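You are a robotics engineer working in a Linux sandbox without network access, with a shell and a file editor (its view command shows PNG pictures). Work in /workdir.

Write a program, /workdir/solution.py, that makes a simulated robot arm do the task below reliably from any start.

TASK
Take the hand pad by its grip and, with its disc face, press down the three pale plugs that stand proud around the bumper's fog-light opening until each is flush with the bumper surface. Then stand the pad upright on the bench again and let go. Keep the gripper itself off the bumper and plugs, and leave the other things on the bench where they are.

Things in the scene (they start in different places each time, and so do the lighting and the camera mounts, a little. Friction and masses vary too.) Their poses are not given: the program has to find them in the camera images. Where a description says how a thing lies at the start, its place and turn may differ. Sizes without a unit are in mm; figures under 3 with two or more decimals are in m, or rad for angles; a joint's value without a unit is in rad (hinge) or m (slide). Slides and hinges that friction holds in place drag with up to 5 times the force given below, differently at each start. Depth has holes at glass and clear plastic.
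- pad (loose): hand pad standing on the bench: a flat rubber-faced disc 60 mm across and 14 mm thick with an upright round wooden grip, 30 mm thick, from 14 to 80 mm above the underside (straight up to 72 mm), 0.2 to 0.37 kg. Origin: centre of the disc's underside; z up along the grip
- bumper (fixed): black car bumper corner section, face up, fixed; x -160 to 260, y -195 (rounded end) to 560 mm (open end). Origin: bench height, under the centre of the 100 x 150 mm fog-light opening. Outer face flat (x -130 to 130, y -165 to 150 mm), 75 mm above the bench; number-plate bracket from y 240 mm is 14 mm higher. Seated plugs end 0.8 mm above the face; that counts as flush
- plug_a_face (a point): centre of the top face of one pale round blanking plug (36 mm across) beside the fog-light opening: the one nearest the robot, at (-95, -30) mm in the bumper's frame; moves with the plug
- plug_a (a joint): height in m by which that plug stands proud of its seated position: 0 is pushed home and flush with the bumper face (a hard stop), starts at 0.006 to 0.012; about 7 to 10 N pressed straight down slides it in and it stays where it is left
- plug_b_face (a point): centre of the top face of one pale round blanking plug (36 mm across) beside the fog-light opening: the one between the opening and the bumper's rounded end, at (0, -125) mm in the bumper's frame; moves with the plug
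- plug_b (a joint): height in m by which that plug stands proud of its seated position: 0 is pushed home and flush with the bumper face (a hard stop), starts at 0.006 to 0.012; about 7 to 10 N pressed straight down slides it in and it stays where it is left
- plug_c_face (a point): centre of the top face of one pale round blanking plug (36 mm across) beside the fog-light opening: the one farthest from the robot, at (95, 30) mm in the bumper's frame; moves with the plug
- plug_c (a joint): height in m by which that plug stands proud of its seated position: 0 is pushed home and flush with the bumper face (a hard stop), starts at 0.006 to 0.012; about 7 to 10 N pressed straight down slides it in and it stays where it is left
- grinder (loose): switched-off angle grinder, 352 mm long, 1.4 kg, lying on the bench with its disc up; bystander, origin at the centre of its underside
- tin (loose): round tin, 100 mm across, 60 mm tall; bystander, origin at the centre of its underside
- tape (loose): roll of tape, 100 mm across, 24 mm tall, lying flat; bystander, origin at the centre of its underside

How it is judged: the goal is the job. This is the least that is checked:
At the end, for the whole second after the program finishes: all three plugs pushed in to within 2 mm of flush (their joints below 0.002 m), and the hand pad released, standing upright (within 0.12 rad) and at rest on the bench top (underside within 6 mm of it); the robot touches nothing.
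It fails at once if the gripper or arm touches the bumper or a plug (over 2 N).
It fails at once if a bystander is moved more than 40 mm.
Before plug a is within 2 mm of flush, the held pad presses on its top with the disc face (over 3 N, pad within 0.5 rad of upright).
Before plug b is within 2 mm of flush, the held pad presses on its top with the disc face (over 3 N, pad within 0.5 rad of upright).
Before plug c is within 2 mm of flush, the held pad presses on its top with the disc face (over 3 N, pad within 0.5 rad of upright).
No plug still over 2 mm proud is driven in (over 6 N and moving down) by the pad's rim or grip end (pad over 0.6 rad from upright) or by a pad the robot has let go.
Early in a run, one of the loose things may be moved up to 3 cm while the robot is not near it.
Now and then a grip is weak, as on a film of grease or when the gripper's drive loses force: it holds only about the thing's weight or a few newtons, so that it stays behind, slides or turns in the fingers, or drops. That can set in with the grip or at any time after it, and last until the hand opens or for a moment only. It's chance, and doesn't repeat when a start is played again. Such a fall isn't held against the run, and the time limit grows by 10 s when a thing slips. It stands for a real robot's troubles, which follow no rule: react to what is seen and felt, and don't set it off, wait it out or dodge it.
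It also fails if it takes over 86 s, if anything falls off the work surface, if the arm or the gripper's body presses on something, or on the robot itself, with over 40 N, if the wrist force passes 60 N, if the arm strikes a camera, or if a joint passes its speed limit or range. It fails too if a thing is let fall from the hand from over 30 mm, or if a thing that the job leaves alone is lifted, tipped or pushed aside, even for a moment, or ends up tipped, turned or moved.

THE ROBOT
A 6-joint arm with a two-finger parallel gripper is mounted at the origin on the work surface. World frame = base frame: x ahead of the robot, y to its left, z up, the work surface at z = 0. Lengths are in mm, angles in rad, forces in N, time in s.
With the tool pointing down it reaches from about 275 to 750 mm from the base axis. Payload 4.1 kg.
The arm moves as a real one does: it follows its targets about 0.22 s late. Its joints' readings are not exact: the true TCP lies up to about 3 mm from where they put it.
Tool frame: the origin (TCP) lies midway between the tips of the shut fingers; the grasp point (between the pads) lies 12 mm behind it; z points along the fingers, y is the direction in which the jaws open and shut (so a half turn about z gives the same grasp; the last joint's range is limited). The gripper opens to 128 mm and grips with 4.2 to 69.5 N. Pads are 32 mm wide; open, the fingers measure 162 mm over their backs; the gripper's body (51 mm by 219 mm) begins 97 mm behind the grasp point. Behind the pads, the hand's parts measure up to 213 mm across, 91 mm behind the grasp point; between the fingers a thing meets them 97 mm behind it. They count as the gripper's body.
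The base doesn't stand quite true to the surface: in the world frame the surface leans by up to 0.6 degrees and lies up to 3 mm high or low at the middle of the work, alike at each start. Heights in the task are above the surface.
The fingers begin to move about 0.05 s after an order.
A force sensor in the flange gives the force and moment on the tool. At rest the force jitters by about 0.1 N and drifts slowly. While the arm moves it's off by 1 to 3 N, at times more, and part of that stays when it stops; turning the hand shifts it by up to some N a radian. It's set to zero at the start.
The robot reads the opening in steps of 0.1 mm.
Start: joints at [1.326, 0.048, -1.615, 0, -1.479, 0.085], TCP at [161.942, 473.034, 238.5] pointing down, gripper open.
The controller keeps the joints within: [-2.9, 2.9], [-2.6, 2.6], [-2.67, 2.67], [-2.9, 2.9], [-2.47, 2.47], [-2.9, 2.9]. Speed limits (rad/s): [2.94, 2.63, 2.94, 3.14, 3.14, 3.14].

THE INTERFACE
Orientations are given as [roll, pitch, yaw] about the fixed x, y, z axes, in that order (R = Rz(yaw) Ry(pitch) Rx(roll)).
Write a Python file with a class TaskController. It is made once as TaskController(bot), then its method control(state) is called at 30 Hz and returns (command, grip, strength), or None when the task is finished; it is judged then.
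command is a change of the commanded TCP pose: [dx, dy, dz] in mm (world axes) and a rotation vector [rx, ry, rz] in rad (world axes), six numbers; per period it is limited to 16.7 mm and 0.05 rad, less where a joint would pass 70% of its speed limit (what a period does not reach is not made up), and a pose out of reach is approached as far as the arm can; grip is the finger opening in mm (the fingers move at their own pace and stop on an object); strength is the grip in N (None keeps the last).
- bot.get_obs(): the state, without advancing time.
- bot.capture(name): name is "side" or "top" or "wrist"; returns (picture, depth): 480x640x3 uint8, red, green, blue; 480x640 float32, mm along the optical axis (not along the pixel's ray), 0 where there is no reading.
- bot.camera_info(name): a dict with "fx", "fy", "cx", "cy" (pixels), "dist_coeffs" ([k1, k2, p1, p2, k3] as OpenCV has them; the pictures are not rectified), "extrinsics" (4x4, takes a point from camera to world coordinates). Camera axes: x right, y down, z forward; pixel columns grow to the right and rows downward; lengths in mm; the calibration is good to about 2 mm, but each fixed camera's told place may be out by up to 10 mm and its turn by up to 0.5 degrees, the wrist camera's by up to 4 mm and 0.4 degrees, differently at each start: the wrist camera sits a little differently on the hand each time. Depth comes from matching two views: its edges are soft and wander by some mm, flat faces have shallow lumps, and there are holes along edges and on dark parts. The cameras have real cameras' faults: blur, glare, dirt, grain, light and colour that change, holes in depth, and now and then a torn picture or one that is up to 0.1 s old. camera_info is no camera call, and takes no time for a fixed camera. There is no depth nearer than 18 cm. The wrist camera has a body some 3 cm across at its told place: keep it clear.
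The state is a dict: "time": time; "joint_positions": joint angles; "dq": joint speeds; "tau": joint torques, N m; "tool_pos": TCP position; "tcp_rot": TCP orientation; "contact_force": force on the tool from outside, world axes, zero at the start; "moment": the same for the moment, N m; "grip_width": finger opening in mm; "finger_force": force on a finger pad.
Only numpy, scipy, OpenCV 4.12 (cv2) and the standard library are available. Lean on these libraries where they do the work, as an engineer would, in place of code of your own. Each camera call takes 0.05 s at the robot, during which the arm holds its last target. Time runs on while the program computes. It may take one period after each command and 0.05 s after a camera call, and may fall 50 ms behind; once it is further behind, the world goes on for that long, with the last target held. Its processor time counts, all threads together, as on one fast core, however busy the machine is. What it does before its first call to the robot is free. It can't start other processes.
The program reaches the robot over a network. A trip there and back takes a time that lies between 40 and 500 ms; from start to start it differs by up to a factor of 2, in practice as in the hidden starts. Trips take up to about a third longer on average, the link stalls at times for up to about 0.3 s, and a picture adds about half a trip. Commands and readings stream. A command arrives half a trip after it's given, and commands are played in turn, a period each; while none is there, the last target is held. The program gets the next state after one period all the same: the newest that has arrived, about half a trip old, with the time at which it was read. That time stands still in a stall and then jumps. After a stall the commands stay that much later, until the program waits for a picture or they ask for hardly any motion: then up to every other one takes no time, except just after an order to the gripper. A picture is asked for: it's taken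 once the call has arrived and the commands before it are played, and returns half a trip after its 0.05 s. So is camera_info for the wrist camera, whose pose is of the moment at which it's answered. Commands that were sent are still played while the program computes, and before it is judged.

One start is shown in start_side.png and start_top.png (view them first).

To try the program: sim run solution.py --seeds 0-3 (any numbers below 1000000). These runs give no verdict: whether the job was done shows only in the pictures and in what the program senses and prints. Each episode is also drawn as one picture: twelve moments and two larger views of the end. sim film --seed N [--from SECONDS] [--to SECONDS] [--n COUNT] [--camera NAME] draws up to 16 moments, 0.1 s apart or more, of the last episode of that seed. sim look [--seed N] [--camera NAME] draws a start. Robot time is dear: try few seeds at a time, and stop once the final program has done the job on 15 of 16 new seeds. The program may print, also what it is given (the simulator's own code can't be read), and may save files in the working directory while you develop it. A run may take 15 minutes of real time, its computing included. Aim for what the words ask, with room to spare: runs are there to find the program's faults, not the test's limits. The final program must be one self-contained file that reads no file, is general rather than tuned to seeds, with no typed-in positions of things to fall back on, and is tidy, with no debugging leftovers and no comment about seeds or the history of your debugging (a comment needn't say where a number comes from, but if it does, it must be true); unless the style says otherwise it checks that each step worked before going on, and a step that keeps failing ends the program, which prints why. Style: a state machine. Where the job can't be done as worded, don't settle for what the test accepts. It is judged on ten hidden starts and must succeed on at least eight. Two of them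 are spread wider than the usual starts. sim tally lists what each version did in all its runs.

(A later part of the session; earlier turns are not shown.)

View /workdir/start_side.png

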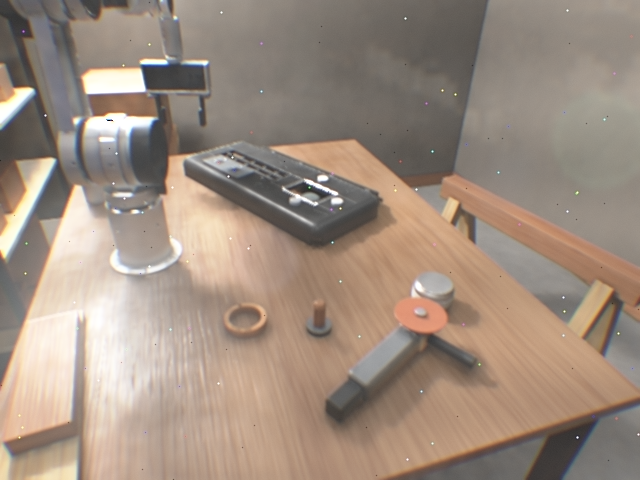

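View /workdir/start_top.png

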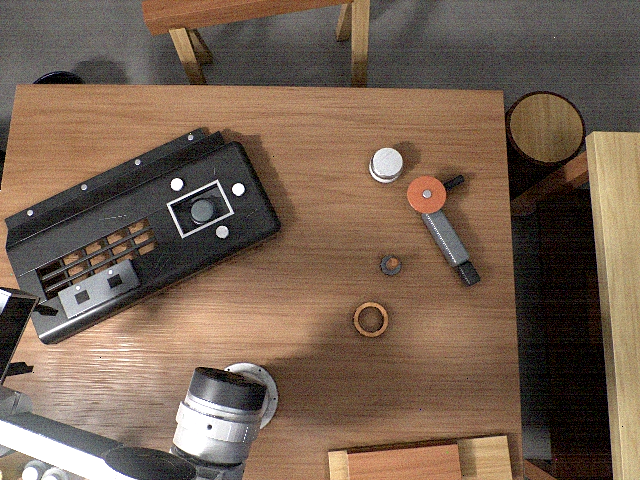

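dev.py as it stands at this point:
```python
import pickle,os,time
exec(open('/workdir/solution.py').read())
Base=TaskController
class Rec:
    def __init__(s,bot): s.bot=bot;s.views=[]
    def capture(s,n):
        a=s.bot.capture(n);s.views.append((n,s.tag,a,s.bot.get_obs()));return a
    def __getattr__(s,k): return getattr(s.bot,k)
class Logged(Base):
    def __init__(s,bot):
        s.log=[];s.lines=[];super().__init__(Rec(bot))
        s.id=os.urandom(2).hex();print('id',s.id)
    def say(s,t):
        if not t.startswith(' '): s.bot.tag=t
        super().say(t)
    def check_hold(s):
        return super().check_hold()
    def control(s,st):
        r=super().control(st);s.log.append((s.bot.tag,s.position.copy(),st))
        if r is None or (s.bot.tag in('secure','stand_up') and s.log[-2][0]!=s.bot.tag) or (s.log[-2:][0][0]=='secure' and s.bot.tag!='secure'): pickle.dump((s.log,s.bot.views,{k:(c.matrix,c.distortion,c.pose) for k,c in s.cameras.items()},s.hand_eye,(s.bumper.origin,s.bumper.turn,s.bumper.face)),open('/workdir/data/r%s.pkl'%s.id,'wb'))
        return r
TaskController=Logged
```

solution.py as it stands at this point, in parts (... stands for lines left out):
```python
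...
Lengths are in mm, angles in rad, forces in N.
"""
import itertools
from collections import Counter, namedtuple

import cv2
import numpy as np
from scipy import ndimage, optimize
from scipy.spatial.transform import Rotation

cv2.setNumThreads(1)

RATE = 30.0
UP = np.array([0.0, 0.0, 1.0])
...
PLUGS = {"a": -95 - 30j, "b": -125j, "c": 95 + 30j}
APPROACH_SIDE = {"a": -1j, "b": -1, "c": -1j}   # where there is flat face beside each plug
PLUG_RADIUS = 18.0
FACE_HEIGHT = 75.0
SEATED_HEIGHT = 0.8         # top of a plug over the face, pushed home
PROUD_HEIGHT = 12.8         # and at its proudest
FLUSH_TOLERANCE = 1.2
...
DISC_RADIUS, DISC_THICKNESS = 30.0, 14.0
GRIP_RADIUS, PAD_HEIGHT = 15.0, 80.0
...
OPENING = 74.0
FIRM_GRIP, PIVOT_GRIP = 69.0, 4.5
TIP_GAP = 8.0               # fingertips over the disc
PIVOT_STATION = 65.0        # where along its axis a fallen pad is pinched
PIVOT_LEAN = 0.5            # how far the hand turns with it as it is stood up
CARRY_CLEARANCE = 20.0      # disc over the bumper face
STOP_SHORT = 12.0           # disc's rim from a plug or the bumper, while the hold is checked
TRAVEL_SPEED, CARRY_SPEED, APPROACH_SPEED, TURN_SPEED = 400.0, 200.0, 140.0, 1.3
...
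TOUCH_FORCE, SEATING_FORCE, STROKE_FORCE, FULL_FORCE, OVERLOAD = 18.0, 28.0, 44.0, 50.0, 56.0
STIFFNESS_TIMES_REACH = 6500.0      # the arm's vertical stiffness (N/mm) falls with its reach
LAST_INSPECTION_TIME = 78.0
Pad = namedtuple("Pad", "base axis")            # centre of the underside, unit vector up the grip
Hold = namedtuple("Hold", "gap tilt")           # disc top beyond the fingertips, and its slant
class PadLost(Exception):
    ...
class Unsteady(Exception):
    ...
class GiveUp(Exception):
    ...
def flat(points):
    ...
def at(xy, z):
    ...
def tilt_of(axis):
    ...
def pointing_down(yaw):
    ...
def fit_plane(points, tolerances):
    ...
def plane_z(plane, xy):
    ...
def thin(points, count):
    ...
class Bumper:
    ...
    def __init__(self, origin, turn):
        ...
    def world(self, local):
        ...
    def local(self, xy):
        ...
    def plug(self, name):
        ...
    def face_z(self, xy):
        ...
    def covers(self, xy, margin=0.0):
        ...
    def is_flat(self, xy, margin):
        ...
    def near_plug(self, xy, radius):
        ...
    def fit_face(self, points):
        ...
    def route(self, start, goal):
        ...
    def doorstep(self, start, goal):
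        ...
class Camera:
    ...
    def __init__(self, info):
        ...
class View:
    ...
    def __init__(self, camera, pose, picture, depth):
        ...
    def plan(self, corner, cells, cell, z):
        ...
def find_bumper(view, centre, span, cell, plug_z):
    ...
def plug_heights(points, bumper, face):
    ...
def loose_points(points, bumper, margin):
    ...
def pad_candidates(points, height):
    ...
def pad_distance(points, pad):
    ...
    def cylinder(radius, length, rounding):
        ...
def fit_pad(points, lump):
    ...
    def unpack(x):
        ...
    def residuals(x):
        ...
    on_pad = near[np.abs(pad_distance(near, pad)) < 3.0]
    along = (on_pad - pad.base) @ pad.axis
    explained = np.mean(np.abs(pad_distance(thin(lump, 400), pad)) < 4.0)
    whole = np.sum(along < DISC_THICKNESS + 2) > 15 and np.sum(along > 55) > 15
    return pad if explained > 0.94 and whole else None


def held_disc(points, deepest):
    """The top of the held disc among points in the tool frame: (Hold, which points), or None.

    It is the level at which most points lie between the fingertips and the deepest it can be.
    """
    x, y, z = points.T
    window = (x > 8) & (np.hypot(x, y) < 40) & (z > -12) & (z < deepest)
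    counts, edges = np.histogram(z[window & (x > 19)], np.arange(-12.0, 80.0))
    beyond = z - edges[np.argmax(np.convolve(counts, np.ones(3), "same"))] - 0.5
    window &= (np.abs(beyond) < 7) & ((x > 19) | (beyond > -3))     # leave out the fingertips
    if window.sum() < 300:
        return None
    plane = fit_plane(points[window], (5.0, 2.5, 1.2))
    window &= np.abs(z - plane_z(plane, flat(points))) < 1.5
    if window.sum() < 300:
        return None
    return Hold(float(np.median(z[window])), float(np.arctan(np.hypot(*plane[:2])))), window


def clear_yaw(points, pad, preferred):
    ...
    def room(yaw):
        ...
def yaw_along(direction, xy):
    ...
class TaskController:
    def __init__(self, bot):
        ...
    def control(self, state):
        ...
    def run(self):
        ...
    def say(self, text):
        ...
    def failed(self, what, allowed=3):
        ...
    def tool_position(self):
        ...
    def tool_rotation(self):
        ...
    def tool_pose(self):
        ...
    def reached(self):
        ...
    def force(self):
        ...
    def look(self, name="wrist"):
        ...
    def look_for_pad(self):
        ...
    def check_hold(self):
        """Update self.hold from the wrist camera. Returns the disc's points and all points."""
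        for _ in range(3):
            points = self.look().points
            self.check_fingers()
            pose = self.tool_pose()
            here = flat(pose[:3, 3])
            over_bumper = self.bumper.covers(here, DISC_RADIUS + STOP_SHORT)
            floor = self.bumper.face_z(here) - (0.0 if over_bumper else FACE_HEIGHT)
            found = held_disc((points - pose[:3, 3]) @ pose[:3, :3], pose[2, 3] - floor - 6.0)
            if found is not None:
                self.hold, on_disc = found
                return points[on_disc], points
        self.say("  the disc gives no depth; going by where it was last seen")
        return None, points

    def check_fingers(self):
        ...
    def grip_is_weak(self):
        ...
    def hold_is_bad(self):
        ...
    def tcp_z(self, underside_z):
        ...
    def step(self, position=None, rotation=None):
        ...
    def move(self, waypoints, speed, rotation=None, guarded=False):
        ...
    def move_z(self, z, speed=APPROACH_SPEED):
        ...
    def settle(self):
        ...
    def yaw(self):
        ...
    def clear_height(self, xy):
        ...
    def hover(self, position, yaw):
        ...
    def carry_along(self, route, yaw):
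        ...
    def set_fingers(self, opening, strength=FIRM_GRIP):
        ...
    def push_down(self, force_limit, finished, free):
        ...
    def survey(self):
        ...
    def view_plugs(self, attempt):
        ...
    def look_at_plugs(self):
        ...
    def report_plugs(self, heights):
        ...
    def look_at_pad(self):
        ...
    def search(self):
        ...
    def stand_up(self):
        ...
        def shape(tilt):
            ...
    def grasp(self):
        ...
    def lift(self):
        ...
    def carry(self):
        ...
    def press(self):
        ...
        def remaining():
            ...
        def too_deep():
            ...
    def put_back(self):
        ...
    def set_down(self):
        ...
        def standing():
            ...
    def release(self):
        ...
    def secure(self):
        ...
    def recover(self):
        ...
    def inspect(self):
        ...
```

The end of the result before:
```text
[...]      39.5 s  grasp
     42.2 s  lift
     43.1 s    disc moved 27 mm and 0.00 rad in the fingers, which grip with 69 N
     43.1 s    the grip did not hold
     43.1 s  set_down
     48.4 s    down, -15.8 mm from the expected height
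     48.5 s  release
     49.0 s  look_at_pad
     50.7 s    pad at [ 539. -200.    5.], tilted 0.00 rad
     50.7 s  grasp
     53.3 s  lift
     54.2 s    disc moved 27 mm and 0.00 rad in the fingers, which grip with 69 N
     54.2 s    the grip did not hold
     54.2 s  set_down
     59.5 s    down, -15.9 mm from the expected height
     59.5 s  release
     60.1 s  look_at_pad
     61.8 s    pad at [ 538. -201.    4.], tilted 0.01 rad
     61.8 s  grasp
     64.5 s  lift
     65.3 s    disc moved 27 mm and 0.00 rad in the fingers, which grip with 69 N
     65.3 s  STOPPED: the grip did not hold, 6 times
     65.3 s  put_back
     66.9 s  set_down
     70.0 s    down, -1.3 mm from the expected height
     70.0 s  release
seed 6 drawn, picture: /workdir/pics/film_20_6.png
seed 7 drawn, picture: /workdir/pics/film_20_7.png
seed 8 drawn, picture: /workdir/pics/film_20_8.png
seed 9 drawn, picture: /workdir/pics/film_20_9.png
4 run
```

```bash
cd /workdir; python3 - <<'E'
exec(open('ed.py').read())
between("def held_disc","    window &= (np.abs(beyond)",'''def held_disc(points):
    """The top of the held disc among points in the tool frame: (Hold, which points), or None.

    It is the nearest level in front of the fingertips that stands out from the ground around.
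    """
    x, y, z = points.T
    out = np.hypot(x, y)
    ground = z[(x > 19) & (out > 45) & (out < 65) & (z > 0)]
    deepest = np.percentile(ground, 75) - 6.0 if len(ground) > 100 else PAD_HEIGHT
    window = (x > 8) & (out < 40) & (z > -12) & (z < deepest)
    counts, edges = np.histogram(z[window & (x > 19)], np.arange(-12.0, PAD_HEIGHT))
    levels, _ = signal.find_peaks(np.convolve(counts, np.ones(3), "same"), height=200)
    if len(levels) == 0:
        return None
    beyond = z - edges[levels[0]] - 0.5
''')
rep("""    if window.sum() < 300:
        return None
    plane =""","    plane =")
rep("import ndimage, optimize","import ndimage, optimize, signal")
between("            here = flat(pose[:3, 3])","            if found is not None","            found = held_disc((points - pose[:3, 3]) @ pose[:3, :3])\n")
save()
E
cat > off3.py <<'E'
import pickle,sys,numpy as np,solution as S,cv2
for f in sys.argv[1:]:
  log,views,cams,X,(o,t,face)=pickle.load(open(f,'rb'))
  K,d,_=cams['wrist'];C=S.Camera(dict(fx=K[0,0],fy=K[1,1],cx=K[0,2],cy=K[1,2],dist_coeffs=d,extrinsics=np.eye(4)))
  out=[]
  for n,tag,a,st in views:
    if tag not in('lift','carry','press','put_back','secure'):continue
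    r=S.held_disc(S.View(C,X,*a).points)
    out.append('%s:%s'%(tag[0],r and '%.1f/%.2f/%d'%(*r[0],r[1].sum())))
  print(f,' '.join(out))
E
python3 off3.py data/r*.pkl
```

```text
data/r03d8.pkl 
data/r141804.pkl l:8.4/0.04/2581 c:8.4/0.04/2612 p:8.4/0.05/2574 l:8.4/0.04/2619 c:8.4/0.04/2548 p:8.4/0.05/2579 l:8.5/0.05/2604 c:8.5/0.04/2598 p:8.5/0.04/2618 l:8.5/0.05/2594 p:8.4/0.04/2600
data/r141805.pkl l:8.6/0.06/1768 c:8.5/0.05/2580 p:8.4/0.05/2586 l:8.5/0.05/2587 c:8.5/0.05/2586 p:8.5/0.06/2352 l:8.5/0.06/2685 c:8.6/0.06/2648 p:8.5/0.06/2405 l:8.6/0.07/2105 p:8.6/0.08/1697
data/r1fb2.pkl l:9.0/0.04/2767 c:9.0/0.03/2855 c:8.9/0.04/2894 p:9.0/0.05/2874 l:8.9/0.04/2901 l:8.6/0.05/2586 c:8.6/0.04/2594 p:8.7/0.06/2701 l:8.7/0.05/2650 l:8.7/0.04/2637 c:8.8/0.05/2779 p:8.8/0.04/2802 l:8.7/0.04/2867 l:8.8/0.04/2906 l:8.8/0.04/2923 p:8.9/0.04/2838
data/r302a.pkl l:8.3/0.07/2307 c:8.2/0.05/2480 s:28.8/0.02/3061 l:25.9/0.03/2854 l:8.7/0.06/2410 c:8.6/0.06/2511 p:8.7/0.06/2528 l:8.7/0.06/2539 c:8.7/0.06/2289 p:8.6/0.06/2518 l:8.7/0.06/2538 c:8.7/0.05/2475 p:8.7/0.07/2485 l:8.7/0.06/2520 p:8.7/0.07/2179
data/r4002.pkl l:8.5/0.04/2774 c:8.5/0.04/2773 p:8.5/0.04/2562 l:8.5/0.04/2957 c:8.6/0.04/2886 p:8.6/0.04/2936 l:8.5/0.04/2894 c:8.6/0.04/2972 p:8.6/0.04/2903 l:8.6/0.04/2859 p:8.5/0.05/2840
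data/r4b22.pkl 
data/rbf16.pkl l:8.2/0.03/3070 c:8.1/0.03/3089 c:8.1/0.03/3058 p:8.1/0.04/3050 l:8.1/0.03/3068 c:8.1/0.03/3086 p:8.1/0.03/3049 l:8.2/0.03/3021 c:8.2/0.03/3042 p:8.2/0.03/2864 l:8.2/0.03/3051 p:8.1/0.03/3071
data/rcfaa.pkl l:8.2/0.05/2941 l:8.3/0.04/2898 l:20.8/0.03/2807 l:8.4/0.03/2936 l:8.4/0.04/2981 l:8.5/0.04/2933 p:8.4/0.04/2944
data/rd404.pkl l:32.6/0.04/2454 l:7.7/0.07/1586 c:7.7/0.07/2533 p:7.6/0.06/2519 l:7.7/0.05/2602 c:7.7/0.06/2618 p:7.7/0.06/2601 l:7.7/0.06/2596 c:7.8/0.06/2592 p:7.7/0.05/2589 l:7.7/0.06/2596 p:7.8/0.08/1707
data/re68f.pkl l:8.6/0.05/2588 l:9.0/0.04/2777 l:8.8/0.04/2730 l:9.1/0.04/2780 l:8.9/0.03/2710 l:8.8/0.05/2746 p:8.8/0.04/2802
```

```bash
cd /workdir; sed -n '/^class TaskController/,$p' solution.py; awk 'length>100{print FILENAME": "FNR": "length}' solution.py
```

```bash
cd /workdir; sim run dev.py --seeds 10-13 | grep -vE "s  (lift|carry|press|release|grasp|survey|look_at_pad|look_at_plugs|set_down|put_back)$"
```

```text
class TaskController:

    def __init__(self, bot):
        self.bot = bot
        self.cameras = {name: Camera(bot.camera_info(name)) for name in ("top", "side", "wrist")}
        self.state = bot.get_obs()
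        self.hand_eye = np.linalg.inv(self.tool_pose()) @ self.cameras["wrist"].pose

        self.position, self.rotation = self.tool_position(), self.tool_rotation()   # as commanded
        self.opening, self.strength = self.state["grip_width"], FIRM_GRIP
        self.z_offset = 0.0             # measured less commanded height, at rest

        self.bumper = None
        self.pending = list(PLUGS)      # plugs still to press, in order
        self.press_yaw = 0.0
        self.pad = None
        self.pad_guess = None           # where to look for the pad
        self.grasp_yaw = 0.0
        self.home = None                # where the pad stood on the bench, and the yaw there
        self.ground = 0.0               # height of whatever is under the held pad
        self.hold = None                # how the pad sits in the fingers; None when not held
        self.failures = Counter()
        self.machine = self.run()

    def control(self, state):
        self.state = state
        command = next(self.machine, None)
        return None if command is None else (command, self.opening, self.strength)

    def run(self):
        name, stopping = "survey", False
        while name is not None and not (stopping and self.hold is None):
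            self.say(name)
            try:
                name = yield from getattr(self, name)()
            except PadLost:
                name = "recover"
            except Unsteady:
                name = "secure"
            except GiveUp as reason:
                self.say(f"STOPPED: {reason}")
                name, stopping = None if stopping else "put_back", True

    def say(self, text):
        print(f"{self.state['time']:5.1f} s  {text}")

    def failed(self, what, allowed=3):
        """Count a failure; the program gives up on one that keeps coming."""
        self.failures[what] += 1
        if self.failures[what] > allowed:
            raise GiveUp(f"{what}, {self.failures[what]} times")
        self.say(f"  {what}")

    # ------------------------------------------------------------------------------- sensing

    def tool_position(self):
        return np.array(self.state["tool_pos"], float)

    def tool_rotation(self):
        return Rotation.from_euler("xyz", self.state["tcp_rot"])

    def tool_pose(self):
        pose = np.eye(4)
        pose[:3, :3], pose[:3, 3] = self.tool_rotation().as_matrix(), self.tool_position()
        return pose

    def reached(self):
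        """The commanded position that goes with the measured one."""
        return self.tool_position() - self.z_offset * UP

    def force(self):
        return np.array(self.state["contact_force"], float)

    def look(self, name="wrist"):
        picture, depth = self.bot.capture(name)
        self.state = self.bot.get_obs()
        camera = self.cameras[name]
        pose = self.tool_pose() @ self.hand_eye if name == "wrist" else camera.pose
        return View(camera, pose, picture, depth)

    def look_for_pad(self):
        """The pad as the wrist camera sees it (or None), and the points on all loose things."""
        points = self.look().points[::2]
        below_fingers = points[points[:, 2] < self.state["tool_pos"][2] - 14]
        points, height = loose_points(below_fingers, self.bumper, 8.0)
        lumps = sorted(pad_candidates(points, height),
                       key=lambda lump: abs(flat(lump).mean() - self.pad_guess))
        fits = (fit_pad(points, lump) for lump in lumps[:3])
        obstacles = below_fingers[self.bumper.covers(flat(below_fingers))]
        pad = next((pad for pad in fits if pad is not None), None)
        if pad is not None:
            points = np.r_[points, obstacles[obstacles[:, 2] > pad.base[2] + 16]]
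        return pad, points

    def check_hold(self):
        """Update self.hold from the wrist camera. Returns the disc's points and all points."""
        for _ in range(3):
            points = self.look().points
            self.check_fingers()
            pose = self.tool_pose()
            found = held_disc((points - pose[:3, 3]) @ pose[:3, :3])
            if found is not None:
                self.hold, on_disc = found
                return points[on_disc], points
        self.say("  the disc gives no depth; going by where it was last seen")
        return None, points

    def check_fingers(self):
        if self.hold is not None and self.state["grip_width"] < 1.5 * GRIP_RADIUS:
            raise PadLost

    def grip_is_weak(self):
        return self.state["finger_force"] < 0.5 * FIRM_GRIP

    def hold_is_bad(self):
        """Whether the pad needs gripping anew, going by the last check of the hold."""
        gap, tilt = self.hold
        if abs(gap - TIP_GAP) < 4.0 and tilt < 0.2 and not self.grip_is_weak():
            return False
        self.say(f"  disc moved {gap - TIP_GAP:.0f} mm and {tilt:.2f} rad in the fingers, "
                 f"which grip with {self.state['finger_force']:.0f} N")
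        self.failed("the grip did not hold", 5)
        return True

    def tcp_z(self, underside_z):
        """The height of the TCP when the held pad's underside is at the given height."""
        return underside_z + DISC_THICKNESS + self.hold.gap

    # -------------------------------------------------------------------------------- motion

    def step(self, position=None, rotation=None):
        """Command one period's motion; with no arguments, hold still."""
        self.check_fingers()
        position = self.position if position is None else position
        rotation = self.rotation if rotation is None else rotation
        command = np.r_[position - self.position, (rotation * self.rotation.inv()).as_rotvec()]
        self.position, self.rotation = position, rotation
        yield command

    def move(self, waypoints, speed, rotation=None, guarded=False):
        """Follow a polyline with eased ends and rounded corners, turning on the way."""
        path = np.array([self.position, *waypoints])
        start = self.rotation
        turn = np.zeros(3) if rotation is None else (rotation * start.inv()).as_rotvec()
        arc = np.r_[0.0, np.cumsum(np.linalg.norm(np.diff(path, axis=0), axis=1) + 1e-6)]
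        periods = int(RATE * max(arc[-1] / speed, np.linalg.norm(turn) / TURN_SPEED)) + 2
        share = np.linspace(0.0, 1.0, periods)
        samples = np.column_stack([np.interp(share * arc[-1], arc, c) for c in path.T] + [share])
        samples = np.pad(samples, ((5, 5), (0, 0)), mode="edge")
        samples = ndimage.gaussian_filter1d(samples, 2.5, axis=0, mode="nearest", radius=5)
        free, was_weak = self.force(), self.grip_is_weak()
        for sample in samples:
            weakened = self.grip_is_weak() and not was_weak
            if guarded and (weakened or np.linalg.norm(self.force() - free) > 14.0):
                raise Unsteady
            yield from self.step(sample[:3], Rotation.from_rotvec(sample[3] * turn) * start)

    def move_z(self, z, speed=APPROACH_SPEED):
        yield from self.move([at(flat(self.position), z)], speed)

    def settle(self):
        """Wait until the arm is at rest on its target, or as near to it as it gets."""
        deadline = self.state["time"] + 2.5
        while self.state["time"] < deadline:
            off = np.linalg.norm(self.reached() - self.position)
            askew = (self.tool_rotation() * self.rotation.inv()).magnitude()
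            if off < 2.0 and askew < 0.01 and np.abs(self.state["dq"]).max() < 0.012:
                return
            yield from self.step()
        self.say("  the arm stopped short of its target")
        self.position, self.rotation = self.reached(), self.tool_rotation()

    def yaw(self):
        return self.rotation.as_euler("xyz")[2]

    def clear_height(self, xy):
        """A height at which the fingertips pass over the pad, whatever it stands on near here."""
        return PAD_HEIGHT + 50.0 + (FACE_HEIGHT if self.bumper.covers(xy, 40.0) else 0.0)

    def hover(self, position, yaw):
        """Take the empty hand to a viewpoint, rising clear of the pad first."""
        clear = self.clear_height(flat(self.position))
        if self.position[2] < clear - 25.0:
            yield from self.move_z(clear, CARRY_SPEED)
        rotation = pointing_down(yaw)
        if (np.linalg.norm(position - self.position) > 25.0
                or (rotation * self.rotation.inv()).magnitude() > 0.02):
            yield from self.move([position], TRAVEL_SPEED, rotation)
        yield from self.settle()

    def carry_along(self, route, yaw):
        """Carry the pad along a route, just clear of the plugs, and check the hold at its end."""
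        heights = [self.tcp_z(self.bumper.face_z(xy) + CARRY_CLEARANCE) for xy in route]
        if self.position[2] < heights[0] - 5:
            yield from self.move_z(heights[0], CARRY_SPEED)
        waypoints = [at(xy, z) for xy, z in zip(route, heights)]
        yield from self.move(waypoints, CARRY_SPEED, pointing_down(yaw), guarded=True)
        self.check_hold()

    def set_fingers(self, opening, strength=FIRM_GRIP):
        """Open or close the fingers and wait until they have stopped."""
        self.opening, self.strength = opening, strength
        widths, deadline = [self.state["grip_width"]], self.state["time"] + 2.5
        while self.state["time"] < deadline and abs(widths[-1] - opening) > 2.0:
            read_at = self.state["time"]
            yield from self.step()
            if self.state["time"] > read_at:
                widths.append(self.state["grip_width"])
            if abs(widths[-1] - widths[0]) > 3.0 and len(widths) > 5 and np.ptp(widths[-5:]) < 0.4:
                return

    def push_down(self, force_limit, finished, free):
        """Push down until finished() or until the arm stands still at the force limit.

        The target is never led further below the measured height than the arm's own give turns
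        into force_limit(), so the force stays bounded however late the readings come.
        free is the vertical force reading out of contact.
        """
        stiffness = STIFFNESS_TIMES_REACH / abs(flat(self.position))
        still_z, still_since = np.inf, self.state["time"]
        while not finished():
            now, z = self.state["time"], self.reached()[2]
            if np.linalg.norm(self.force()) > OVERLOAD:
                yield from self.step(at(flat(self.position), z - SEATING_FORCE / stiffness))
                return
            limit, load = force_limit(), self.force()[2] - free
            if z < still_z - 0.2:
                still_z, still_since = z, now
            if now - still_since > (0.35 if load > 0.8 * limit else 1.5):
                return
            target = np.clip(z - limit / stiffness, self.position[2] - 12.0 / RATE, self.position[2])
            yield from self.step(at(flat(self.position), target))

    # -------------------------------------------------------------------------------- states

    def survey(self):
        """Find the bumper and the pad roughly, with the fixed cameras."""
        yield from self.step()
        for name in ("top", "side"):
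            view = self.look(name)
            bumper = find_bumper(view, 500.0 + 0j, 1000.0, 2.0, FACE_HEIGHT + 9.0)
            self.bumper = self.bumper or bumper
            if self.bumper is not None:
                lumps = pad_candidates(*loose_points(view.points, self.bumper, 25.0))
                if lumps:
                    self.pad_guess = flat(lumps[0]).mean()
                    return "look_at_plugs"
        self.failed(f"the fixed cameras show no {'pad' if self.bumper else 'plugs'}", 5)
        return "survey"

    def view_plugs(self, attempt):
        """Go to a viewpoint over the plugs; each attempt takes another, to get round glare."""
        self.press_yaw = np.angle(self.bumper.origin)
        shift = (-45, -25 + 45j, -25 - 45j, -70)[attempt % 4] * np.exp(1j * self.press_yaw)
        middle = self.bumper.world(-20j)
        yield from self.hover(at(middle + shift, 270.0), self.press_yaw)

    def look_at_plugs(self):
        """Fix the bumper's pose and the plane of its face with the wrist camera."""
        trouble = "the wrist camera does not show the plugs"
        self.opening = 128.0
        yield from self.view_plugs(self.failures[trouble])
        view = self.look()
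        face = self.bumper.fit_face(view.points)
        if face is not None:
            plug_z = plane_z(face, self.bumper.origin) + 9.0
            bumper = find_bumper(view, self.bumper.origin, 400.0, 1.0, plug_z)
            if bumper is not None:
                self.bumper, bumper.face = bumper, face
                self.report_plugs(plug_heights(view.points, bumper, face))
                return "look_at_pad"
        self.failed(trouble)
        return "look_at_plugs"

    def report_plugs(self, heights):
        self.say("  proud by " + ", ".join(
            f"{name}: {heights[name]:.1f} mm" if name in heights else f"{name}: unseen"
            for name in PLUGS))

    def look_at_pad(self):
        """Measure the pad from close above, and decide what it needs."""
        self.opening = OPENING
        yaw = self.yaw() if abs(flat(self.position) - self.pad_guess) < 80 else np.angle(self.pad_guess)
        viewpoint = self.pad_guess - 20.0 * np.exp(1j * yaw)
        yield from self.hover(at(viewpoint, self.clear_height(self.pad_guess)), yaw)
        pad, points = self.look_for_pad()
        if pad is None:
            pad, points = self.look_for_pad()
        if pad is None:
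            self.failed("the pad is not where it was expected")
            return "search"

        middle = flat(pad.base + 35.0 * pad.axis)
        off_centre = abs(middle - self.pad_guess)
        self.pad, self.pad_guess = pad, middle
        tilt = tilt_of(pad.axis)
        self.say(f"  pad at {np.round(pad.base)}, tilted {tilt:.2f} rad")
        if off_centre > 55.0:
            self.failed("the pad is at the edge of the view", 5)
            return "look_at_pad"
        if tilt > 0.7:
            return "stand_up"
        standing = tilt < 0.1 and pad.base[2] < FACE_HEIGHT / 4
        if standing and not self.pending:
            return "inspect"
        if tilt < 0.1:
            self.pad = Pad(at(middle, pad.base[2]), UP)
            self.grasp_yaw = clear_yaw(points, pad, yaw)
        else:
            self.grasp_yaw = yaw_along(flat(pad.axis), middle)
        if standing or self.home is None:
            self.home = (self.pad.base, self.grasp_yaw)
        return "grasp"

    def search(self):
        """Look for the pad from higher up, then with the fixed cameras and the arm drawn aside."""
        self.opening = 128.0
        bearing = np.angle(self.pad_guess)
        yield from self.hover(at(self.pad_guess - 30.0 * np.exp(1j * bearing), 320.0), bearing)
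        pad, _ = self.look_for_pad()
        if pad is not None:
            self.pad_guess = flat(pad.base + 35.0 * pad.axis)
            return "look_at_pad"
        aside = np.angle(self.bumper.origin) + 0.9
        for angle in np.linspace(bearing, aside, 3)[1:]:
            yield from self.move([at(450.0 * np.exp(1j * angle), 320.0)], TRAVEL_SPEED,
                                 pointing_down(angle))
        yield from self.settle()
        for name in ("top", "side", "top"):
            lumps = pad_candidates(*loose_points(self.look(name).points, self.bumper, 25.0))
            if lumps:
                self.pad_guess = flat(lumps[sum(self.failures.values()) % len(lumps)]).mean()
                return "look_at_pad"
        raise GiveUp("no camera shows the pad")

    def stand_up(self):
        """Pinch a fallen pad lightly near the end of its grip and swing it up over its rim."""
        self.failed("the pad lies on its side")
        base, axis = self.pad
        along = flat(axis) / abs(flat(axis))

        def shape(tilt):
            """The pinched point from the rim it turns on: (distance along, height over ground)."""
            return (PIVOT_STATION * np.sin(tilt) - DISC_RADIUS * np.cos(tilt),
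                    PIVOT_STATION * np.cos(tilt) + DISC_RADIUS * np.sin(tilt)
                    + DISC_THICKNESS * np.maximum(-np.cos(tilt), 0.0))

        distance, height = shape(np.linspace(tilt_of(axis), 0.0, 25))
        start = base + PIVOT_STATION * axis - 8.0 * UP
        arc = [start + at((d - distance[0]) * along, h - height[0]) for d, h in zip(distance, height)]
        rotation = pointing_down(yaw_along(along, flat(start)))
        lean = Rotation.from_rotvec(at(-1j * PIVOT_LEAN * along, 0.0))
        yield from self.move([at(flat(start), start[2] + 75.0)], CARRY_SPEED, rotation)
        yield from self.move([start], APPROACH_SPEED)
        yield from self.settle()
        yield from self.set_fingers(0.0, PIVOT_GRIP)
        yield from self.move(arc, APPROACH_SPEED / 2, lean * rotation)
        yield from self.settle()
        return "release"

    def grasp(self):
        """Come down round the grip, close the fingers, and check that they hold it."""
        base, axis = self.pad
        lean = Rotation.align_vectors([axis], [UP])[0]
        above = base + (PAD_HEIGHT + 25.0) * axis
        yield from self.move([above], CARRY_SPEED, lean * pointing_down(self.grasp_yaw))
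        yield from self.move([base + (DISC_THICKNESS + TIP_GAP) * axis], APPROACH_SPEED)
        yield from self.settle()
        yield from self.set_fingers(0.0)
        if abs(self.state["grip_width"] - 2 * GRIP_RADIUS) > 5.0:
            self.failed("the fingers missed the grip")
            return "release"
        self.z_offset = np.clip(self.state["tool_pos"][2] - self.position[2], -0.8, 0.8)
        self.hold, self.ground = Hold(TIP_GAP, 0.0), base[2]
        return "lift"

    def lift(self):
        """Raise the pad a little and check that it came along before it is carried anywhere."""
        z = self.tcp_z(self.ground + CARRY_CLEARANCE)
        yield from self.move([at(flat(self.position), z)], APPROACH_SPEED, pointing_down(self.yaw()))
        self.check_hold()
        if self.hold_is_bad():
            return "set_down"
        return "carry" if self.pending else "put_back"

    def carry(self):
        """Bring the pad beside the next plug.

        A pad that had slid down would strike the side of the bumper or of the plug, so the hold
        is checked just short of each.
        """
        name = self.pending[0]
        distance = PLUG_RADIUS + DISC_RADIUS + STOP_SHORT
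        beside = self.bumper.world(PLUGS[name] + distance * APPROACH_SIDE[name])
        here = flat(self.position)
        route = self.bumper.route(here, beside)
        if not self.bumper.covers(here):
            yield from self.carry_along([self.bumper.doorstep(here, route[0])], self.press_yaw)
            if self.hold_is_bad():
                return "put_back"
        yield from self.carry_along(route, self.press_yaw)
        self.ground = self.bumper.face_z(beside)
        return "set_down" if self.hold_is_bad() else "press"

    def press(self):
        """Push the plug to its stop, and check by eye that the disc has come down to the face."""
        name = self.pending[0]
        plug = self.bumper.plug(name)
        seat = self.bumper.face_z(plug) + SEATED_HEIGHT
        free = self.force()[2]
        approach = [at(plug, self.position[2]), at(plug, self.tcp_z(seat + PROUD_HEIGHT + 1.0))]
        yield from self.move(approach, APPROACH_SPEED, guarded=True)

        def remaining():
            return self.state["tool_pos"][2] - self.tcp_z(seat)

        def too_deep():
            return remaining() < -self.hold.gap - 6.0

        for stroke_force, last_force in ((STROKE_FORCE, SEATING_FORCE), (FULL_FORCE, FULL_FORCE)):
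            yield from self.push_down(lambda: stroke_force if remaining() > 2.5 else last_force,
                                      too_deep, free)
            if abs(flat(self.tool_position()) - plug) > 10.0:
                self.position = self.reached()
                raise GiveUp(f"plug {name} is out of reach")
            load = self.force()[2] - free
            disc, points = self.check_hold()
            face = self.bumper.fit_face(points)
            seen = disc is not None and face is not None
            if seen:
                over_face = np.median(disc[:, 2] - plane_z(face, flat(disc)))
                proud = over_face - DISC_THICKNESS - SEATED_HEIGHT
            else:
                proud = remaining()
            self.say(f"  plug {name}: {proud:.1f} mm proud under {load:.0f} N")
            if proud < FLUSH_TOLERANCE and (seen or last_force == FULL_FORCE):
                self.pending.remove(name)
                break
        else:
            self.failed(f"plug {name} is not flush", 2)

        self.ground = seat + max(proud, 0.0)
        if self.hold_is_bad():
            yield from self.move_z(self.reached()[2])
            yield from self.settle()
            return "release"
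        return "lift"

    def put_back(self):
        """Bring the pad over the spot it was taken from."""
        base, yaw = self.home
        yield from self.carry_along(self.bumper.route(flat(self.position), flat(base)), yaw)
        self.ground = base[2]
        return "set_down"

    def set_down(self):
        """Lower the pad until it is felt to stand."""
        touch_z = self.tcp_z(self.ground) + DISC_RADIUS * np.sin(self.hold.tilt)
        yield from self.move_z(touch_z + 2.0)
        yield from self.settle()
        free = self.force()[2]
        lowest = self.tcp_z(self.ground - PROUD_HEIGHT - 3.0)

        def standing():
            return self.force()[2] - free > 4.0 or self.state["tool_pos"][2] < lowest

        yield from self.push_down(lambda: TOUCH_FORCE, standing, free)
        self.say(f"  down, {self.state['tool_pos'][2] - touch_z:.1f} mm from the expected height")
        yield from self.step(at(flat(self.position), self.reached()[2] - 0.2))
        return "release"

    def release(self):
        """Open the fingers; the look at the pad that follows draws them straight up off it."""
        self.hold = None
        self.pad_guess = flat(self.position)
        yield from self.set_fingers(OPENING, self.strength)
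        if self.state["grip_width"] < OPENING - 10.0:
            self.failed("the fingers did not open")
            return "release"
        return "look_at_pad"

    def secure(self):
        """Break off the carry, and put the pad down if the hold is no longer good."""
        self.failed("the carry was broken off", 4)
        if not self.grip_is_weak():
            yield from self.move([self.reached()], CARRY_SPEED)
        yield from self.settle()
        disc, _ = self.check_hold()
        if disc is not None and not self.hold_is_bad():
            return "carry" if self.pending else "put_back"
        here = flat(self.position)
        if not self.bumper.is_flat(here, GRIP_RADIUS):
            return "put_back"
        over_plug = any(abs(here - self.bumper.plug(name)) < PLUG_RADIUS + DISC_RADIUS
                        for name in self.pending)
        self.ground = self.bumper.face_z(here) + (PROUD_HEIGHT if over_plug else 0.0)
        return "set_down"

    def recover(self):
        """The pad has left the fingers: go and see where it came down."""
        self.hold = None
        self.pad_guess = flat(self.tool_position())
        self.failed("the pad dropped out of the fingers", 4)
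        yield from self.set_fingers(OPENING)
        return "look_at_pad"

    def inspect(self):
        """With the pad back on the bench, measure the plugs themselves."""
        heights = {}
        if self.state["time"] < LAST_INSPECTION_TIME:
            self.opening = 128.0
            yield from self.view_plugs(0)
            for _ in range(3):
                points = self.look().points
                face = self.bumper.fit_face(points)
                if face is not None:
                    heights.update(plug_heights(points, self.bumper, face))
                if len(heights) == len(PLUGS):
                    break
        self.report_plugs(heights)
        self.pending = [name for name, height in heights.items() if height > FLUSH_TOLERANCE]
        if self.pending:
            self.failed("a plug still stands proud", 1)
            return "look_at_pad"
        self.say("DONE: the plugs are flush and the pad stands on the bench")
        return None
solution.py: 159: 101
solution.py: 170: 101
solution.py: 591: 101
solution.py: 643: 104
solution.py: 710: 102
solution.py: 740: 101
```

```text
seed 10: ran (48.56 s, 0.15 s of it while the program computed)
  peaks (forces smoothed over 0.04 s; joint_speed as a share of its limit): {'wrist_N': 22.98, 'joint_speed': 0.34}
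  printed:
    id 6547
      3.9 s    proud by a: 7.4 mm, b: 11.1 mm, c: 7.9 mm
      6.6 s    pad at [ 518. -416.    2.], tilted 0.00 rad
     19.8 s    plug a: -0.3 mm proud under 23 N
     27.5 s    plug b: -0.3 mm proud under 22 N
     34.8 s    plug c: -0.2 mm proud under 23 N
     42.0 s    down, -1.5 mm from the expected height
     44.6 s    pad at [ 520. -414.    2.], tilted 0.01 rad
     44.6 s  inspect
     47.1 s    proud by a: 0.2 mm, b: 0.0 mm, c: -0.1 mm
     47.1 s  DONE: the plugs are flush and the pad stands on the bench
seed 11: ran (45.55 s, 0.13 s of it while the program computed)
  peaks (forces smoothed over 0.04 s; joint_speed as a share of its limit): {'wrist_N': 23.89, 'joint_speed': 0.38}
  printed:
    id cb5f
      3.7 s    proud by a: 12.1 mm, b: 7.0 mm, c: 9.4 mm
      6.1 s    pad at [ 499. -193.    0.], tilted 0.01 rad
     19.1 s    plug a: -0.1 mm proud under 23 N
     26.0 s    plug b: -0.2 mm proud under 24 N
     32.8 s    plug c: -0.2 mm proud under 23 N
     39.2 s    down, -0.0 mm from the expected height
     41.8 s    pad at [ 496. -191.    1.], tilted 0.01 rad
     41.8 s  inspect
     44.1 s    proud by a: 0.1 mm, b: -0.3 mm, c: -0.1 mm
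     44.1 s  DONE: the plugs are flush and the pad stands on the bench
seed 12: ran (51.48 s, 0.23 s of it while the program computed)
  peaks (forces smoothed over 0.04 s; joint_speed as a share of its limit): {'wrist_N': 21.13, 'joint_speed': 0.31}
  printed:
    id 3e45
      3.8 s    proud by a: 10.1 mm, b: 11.5 mm, c: 11.4 mm
      6.4 s    pad at [ 386. -275.    7.], tilted 0.01 rad
     20.7 s    plug a: -0.2 mm proud under 24 N
     29.2 s    plug b: -0.2 mm proud under 23 N
     37.0 s    plug c: -0.2 mm proud under 22 N
     44.8 s    down, -1.4 mm from the expected height
     47.4 s    pad at [ 387. -274.    8.], tilted 0.01 rad
     47.4 s  inspect
     50.0 s    proud by a: 0.1 mm, b: -0.1 mm, c: -0.3 mm
     50.0 s  DONE: the plugs are flush and the pad stands on the bench
seed 13: ran (42.87 s, 0.26 s of it while the program computed)
  peaks (forces smoothed over 0.04 s; joint_speed as a share of its limit): {'wrist_N': 24.97, 'joint_speed': 0.3}
  printed:
    id cab5
      3.4 s    proud by a: 7.5 mm, b: 10.7 mm, c: 11.8 mm
      6.0 s    pad at [ 534. -426.    5.], tilted 0.01 rad
     17.6 s    plug a: -0.2 mm proud under 27 N
     23.9 s    plug b: -0.2 mm proud under 25 N
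     30.0 s    plug c: -0.1 mm proud under 24 N
     36.7 s    down, -1.4 mm from the expected height
     38.9 s    pad at [ 533. -427.    5.], tilted 0.01 rad
     38.9 s  inspect
     41.4 s    proud by a: 0.3 mm, b: 0.3 mm, c: -0.0 mm
     41.4 s  DONE: the plugs are flush and the pad stands on the bench
seed 10 drawn, picture: /workdir/pics/film_24_10.png
seed 11 drawn, picture: /workdir/pics/film_24_11.png
seed 12 drawn, picture: /workdir/pics/film_24_12.png
seed 13 drawn, picture: /workdir/pics/film_24_13.png
4 run
```

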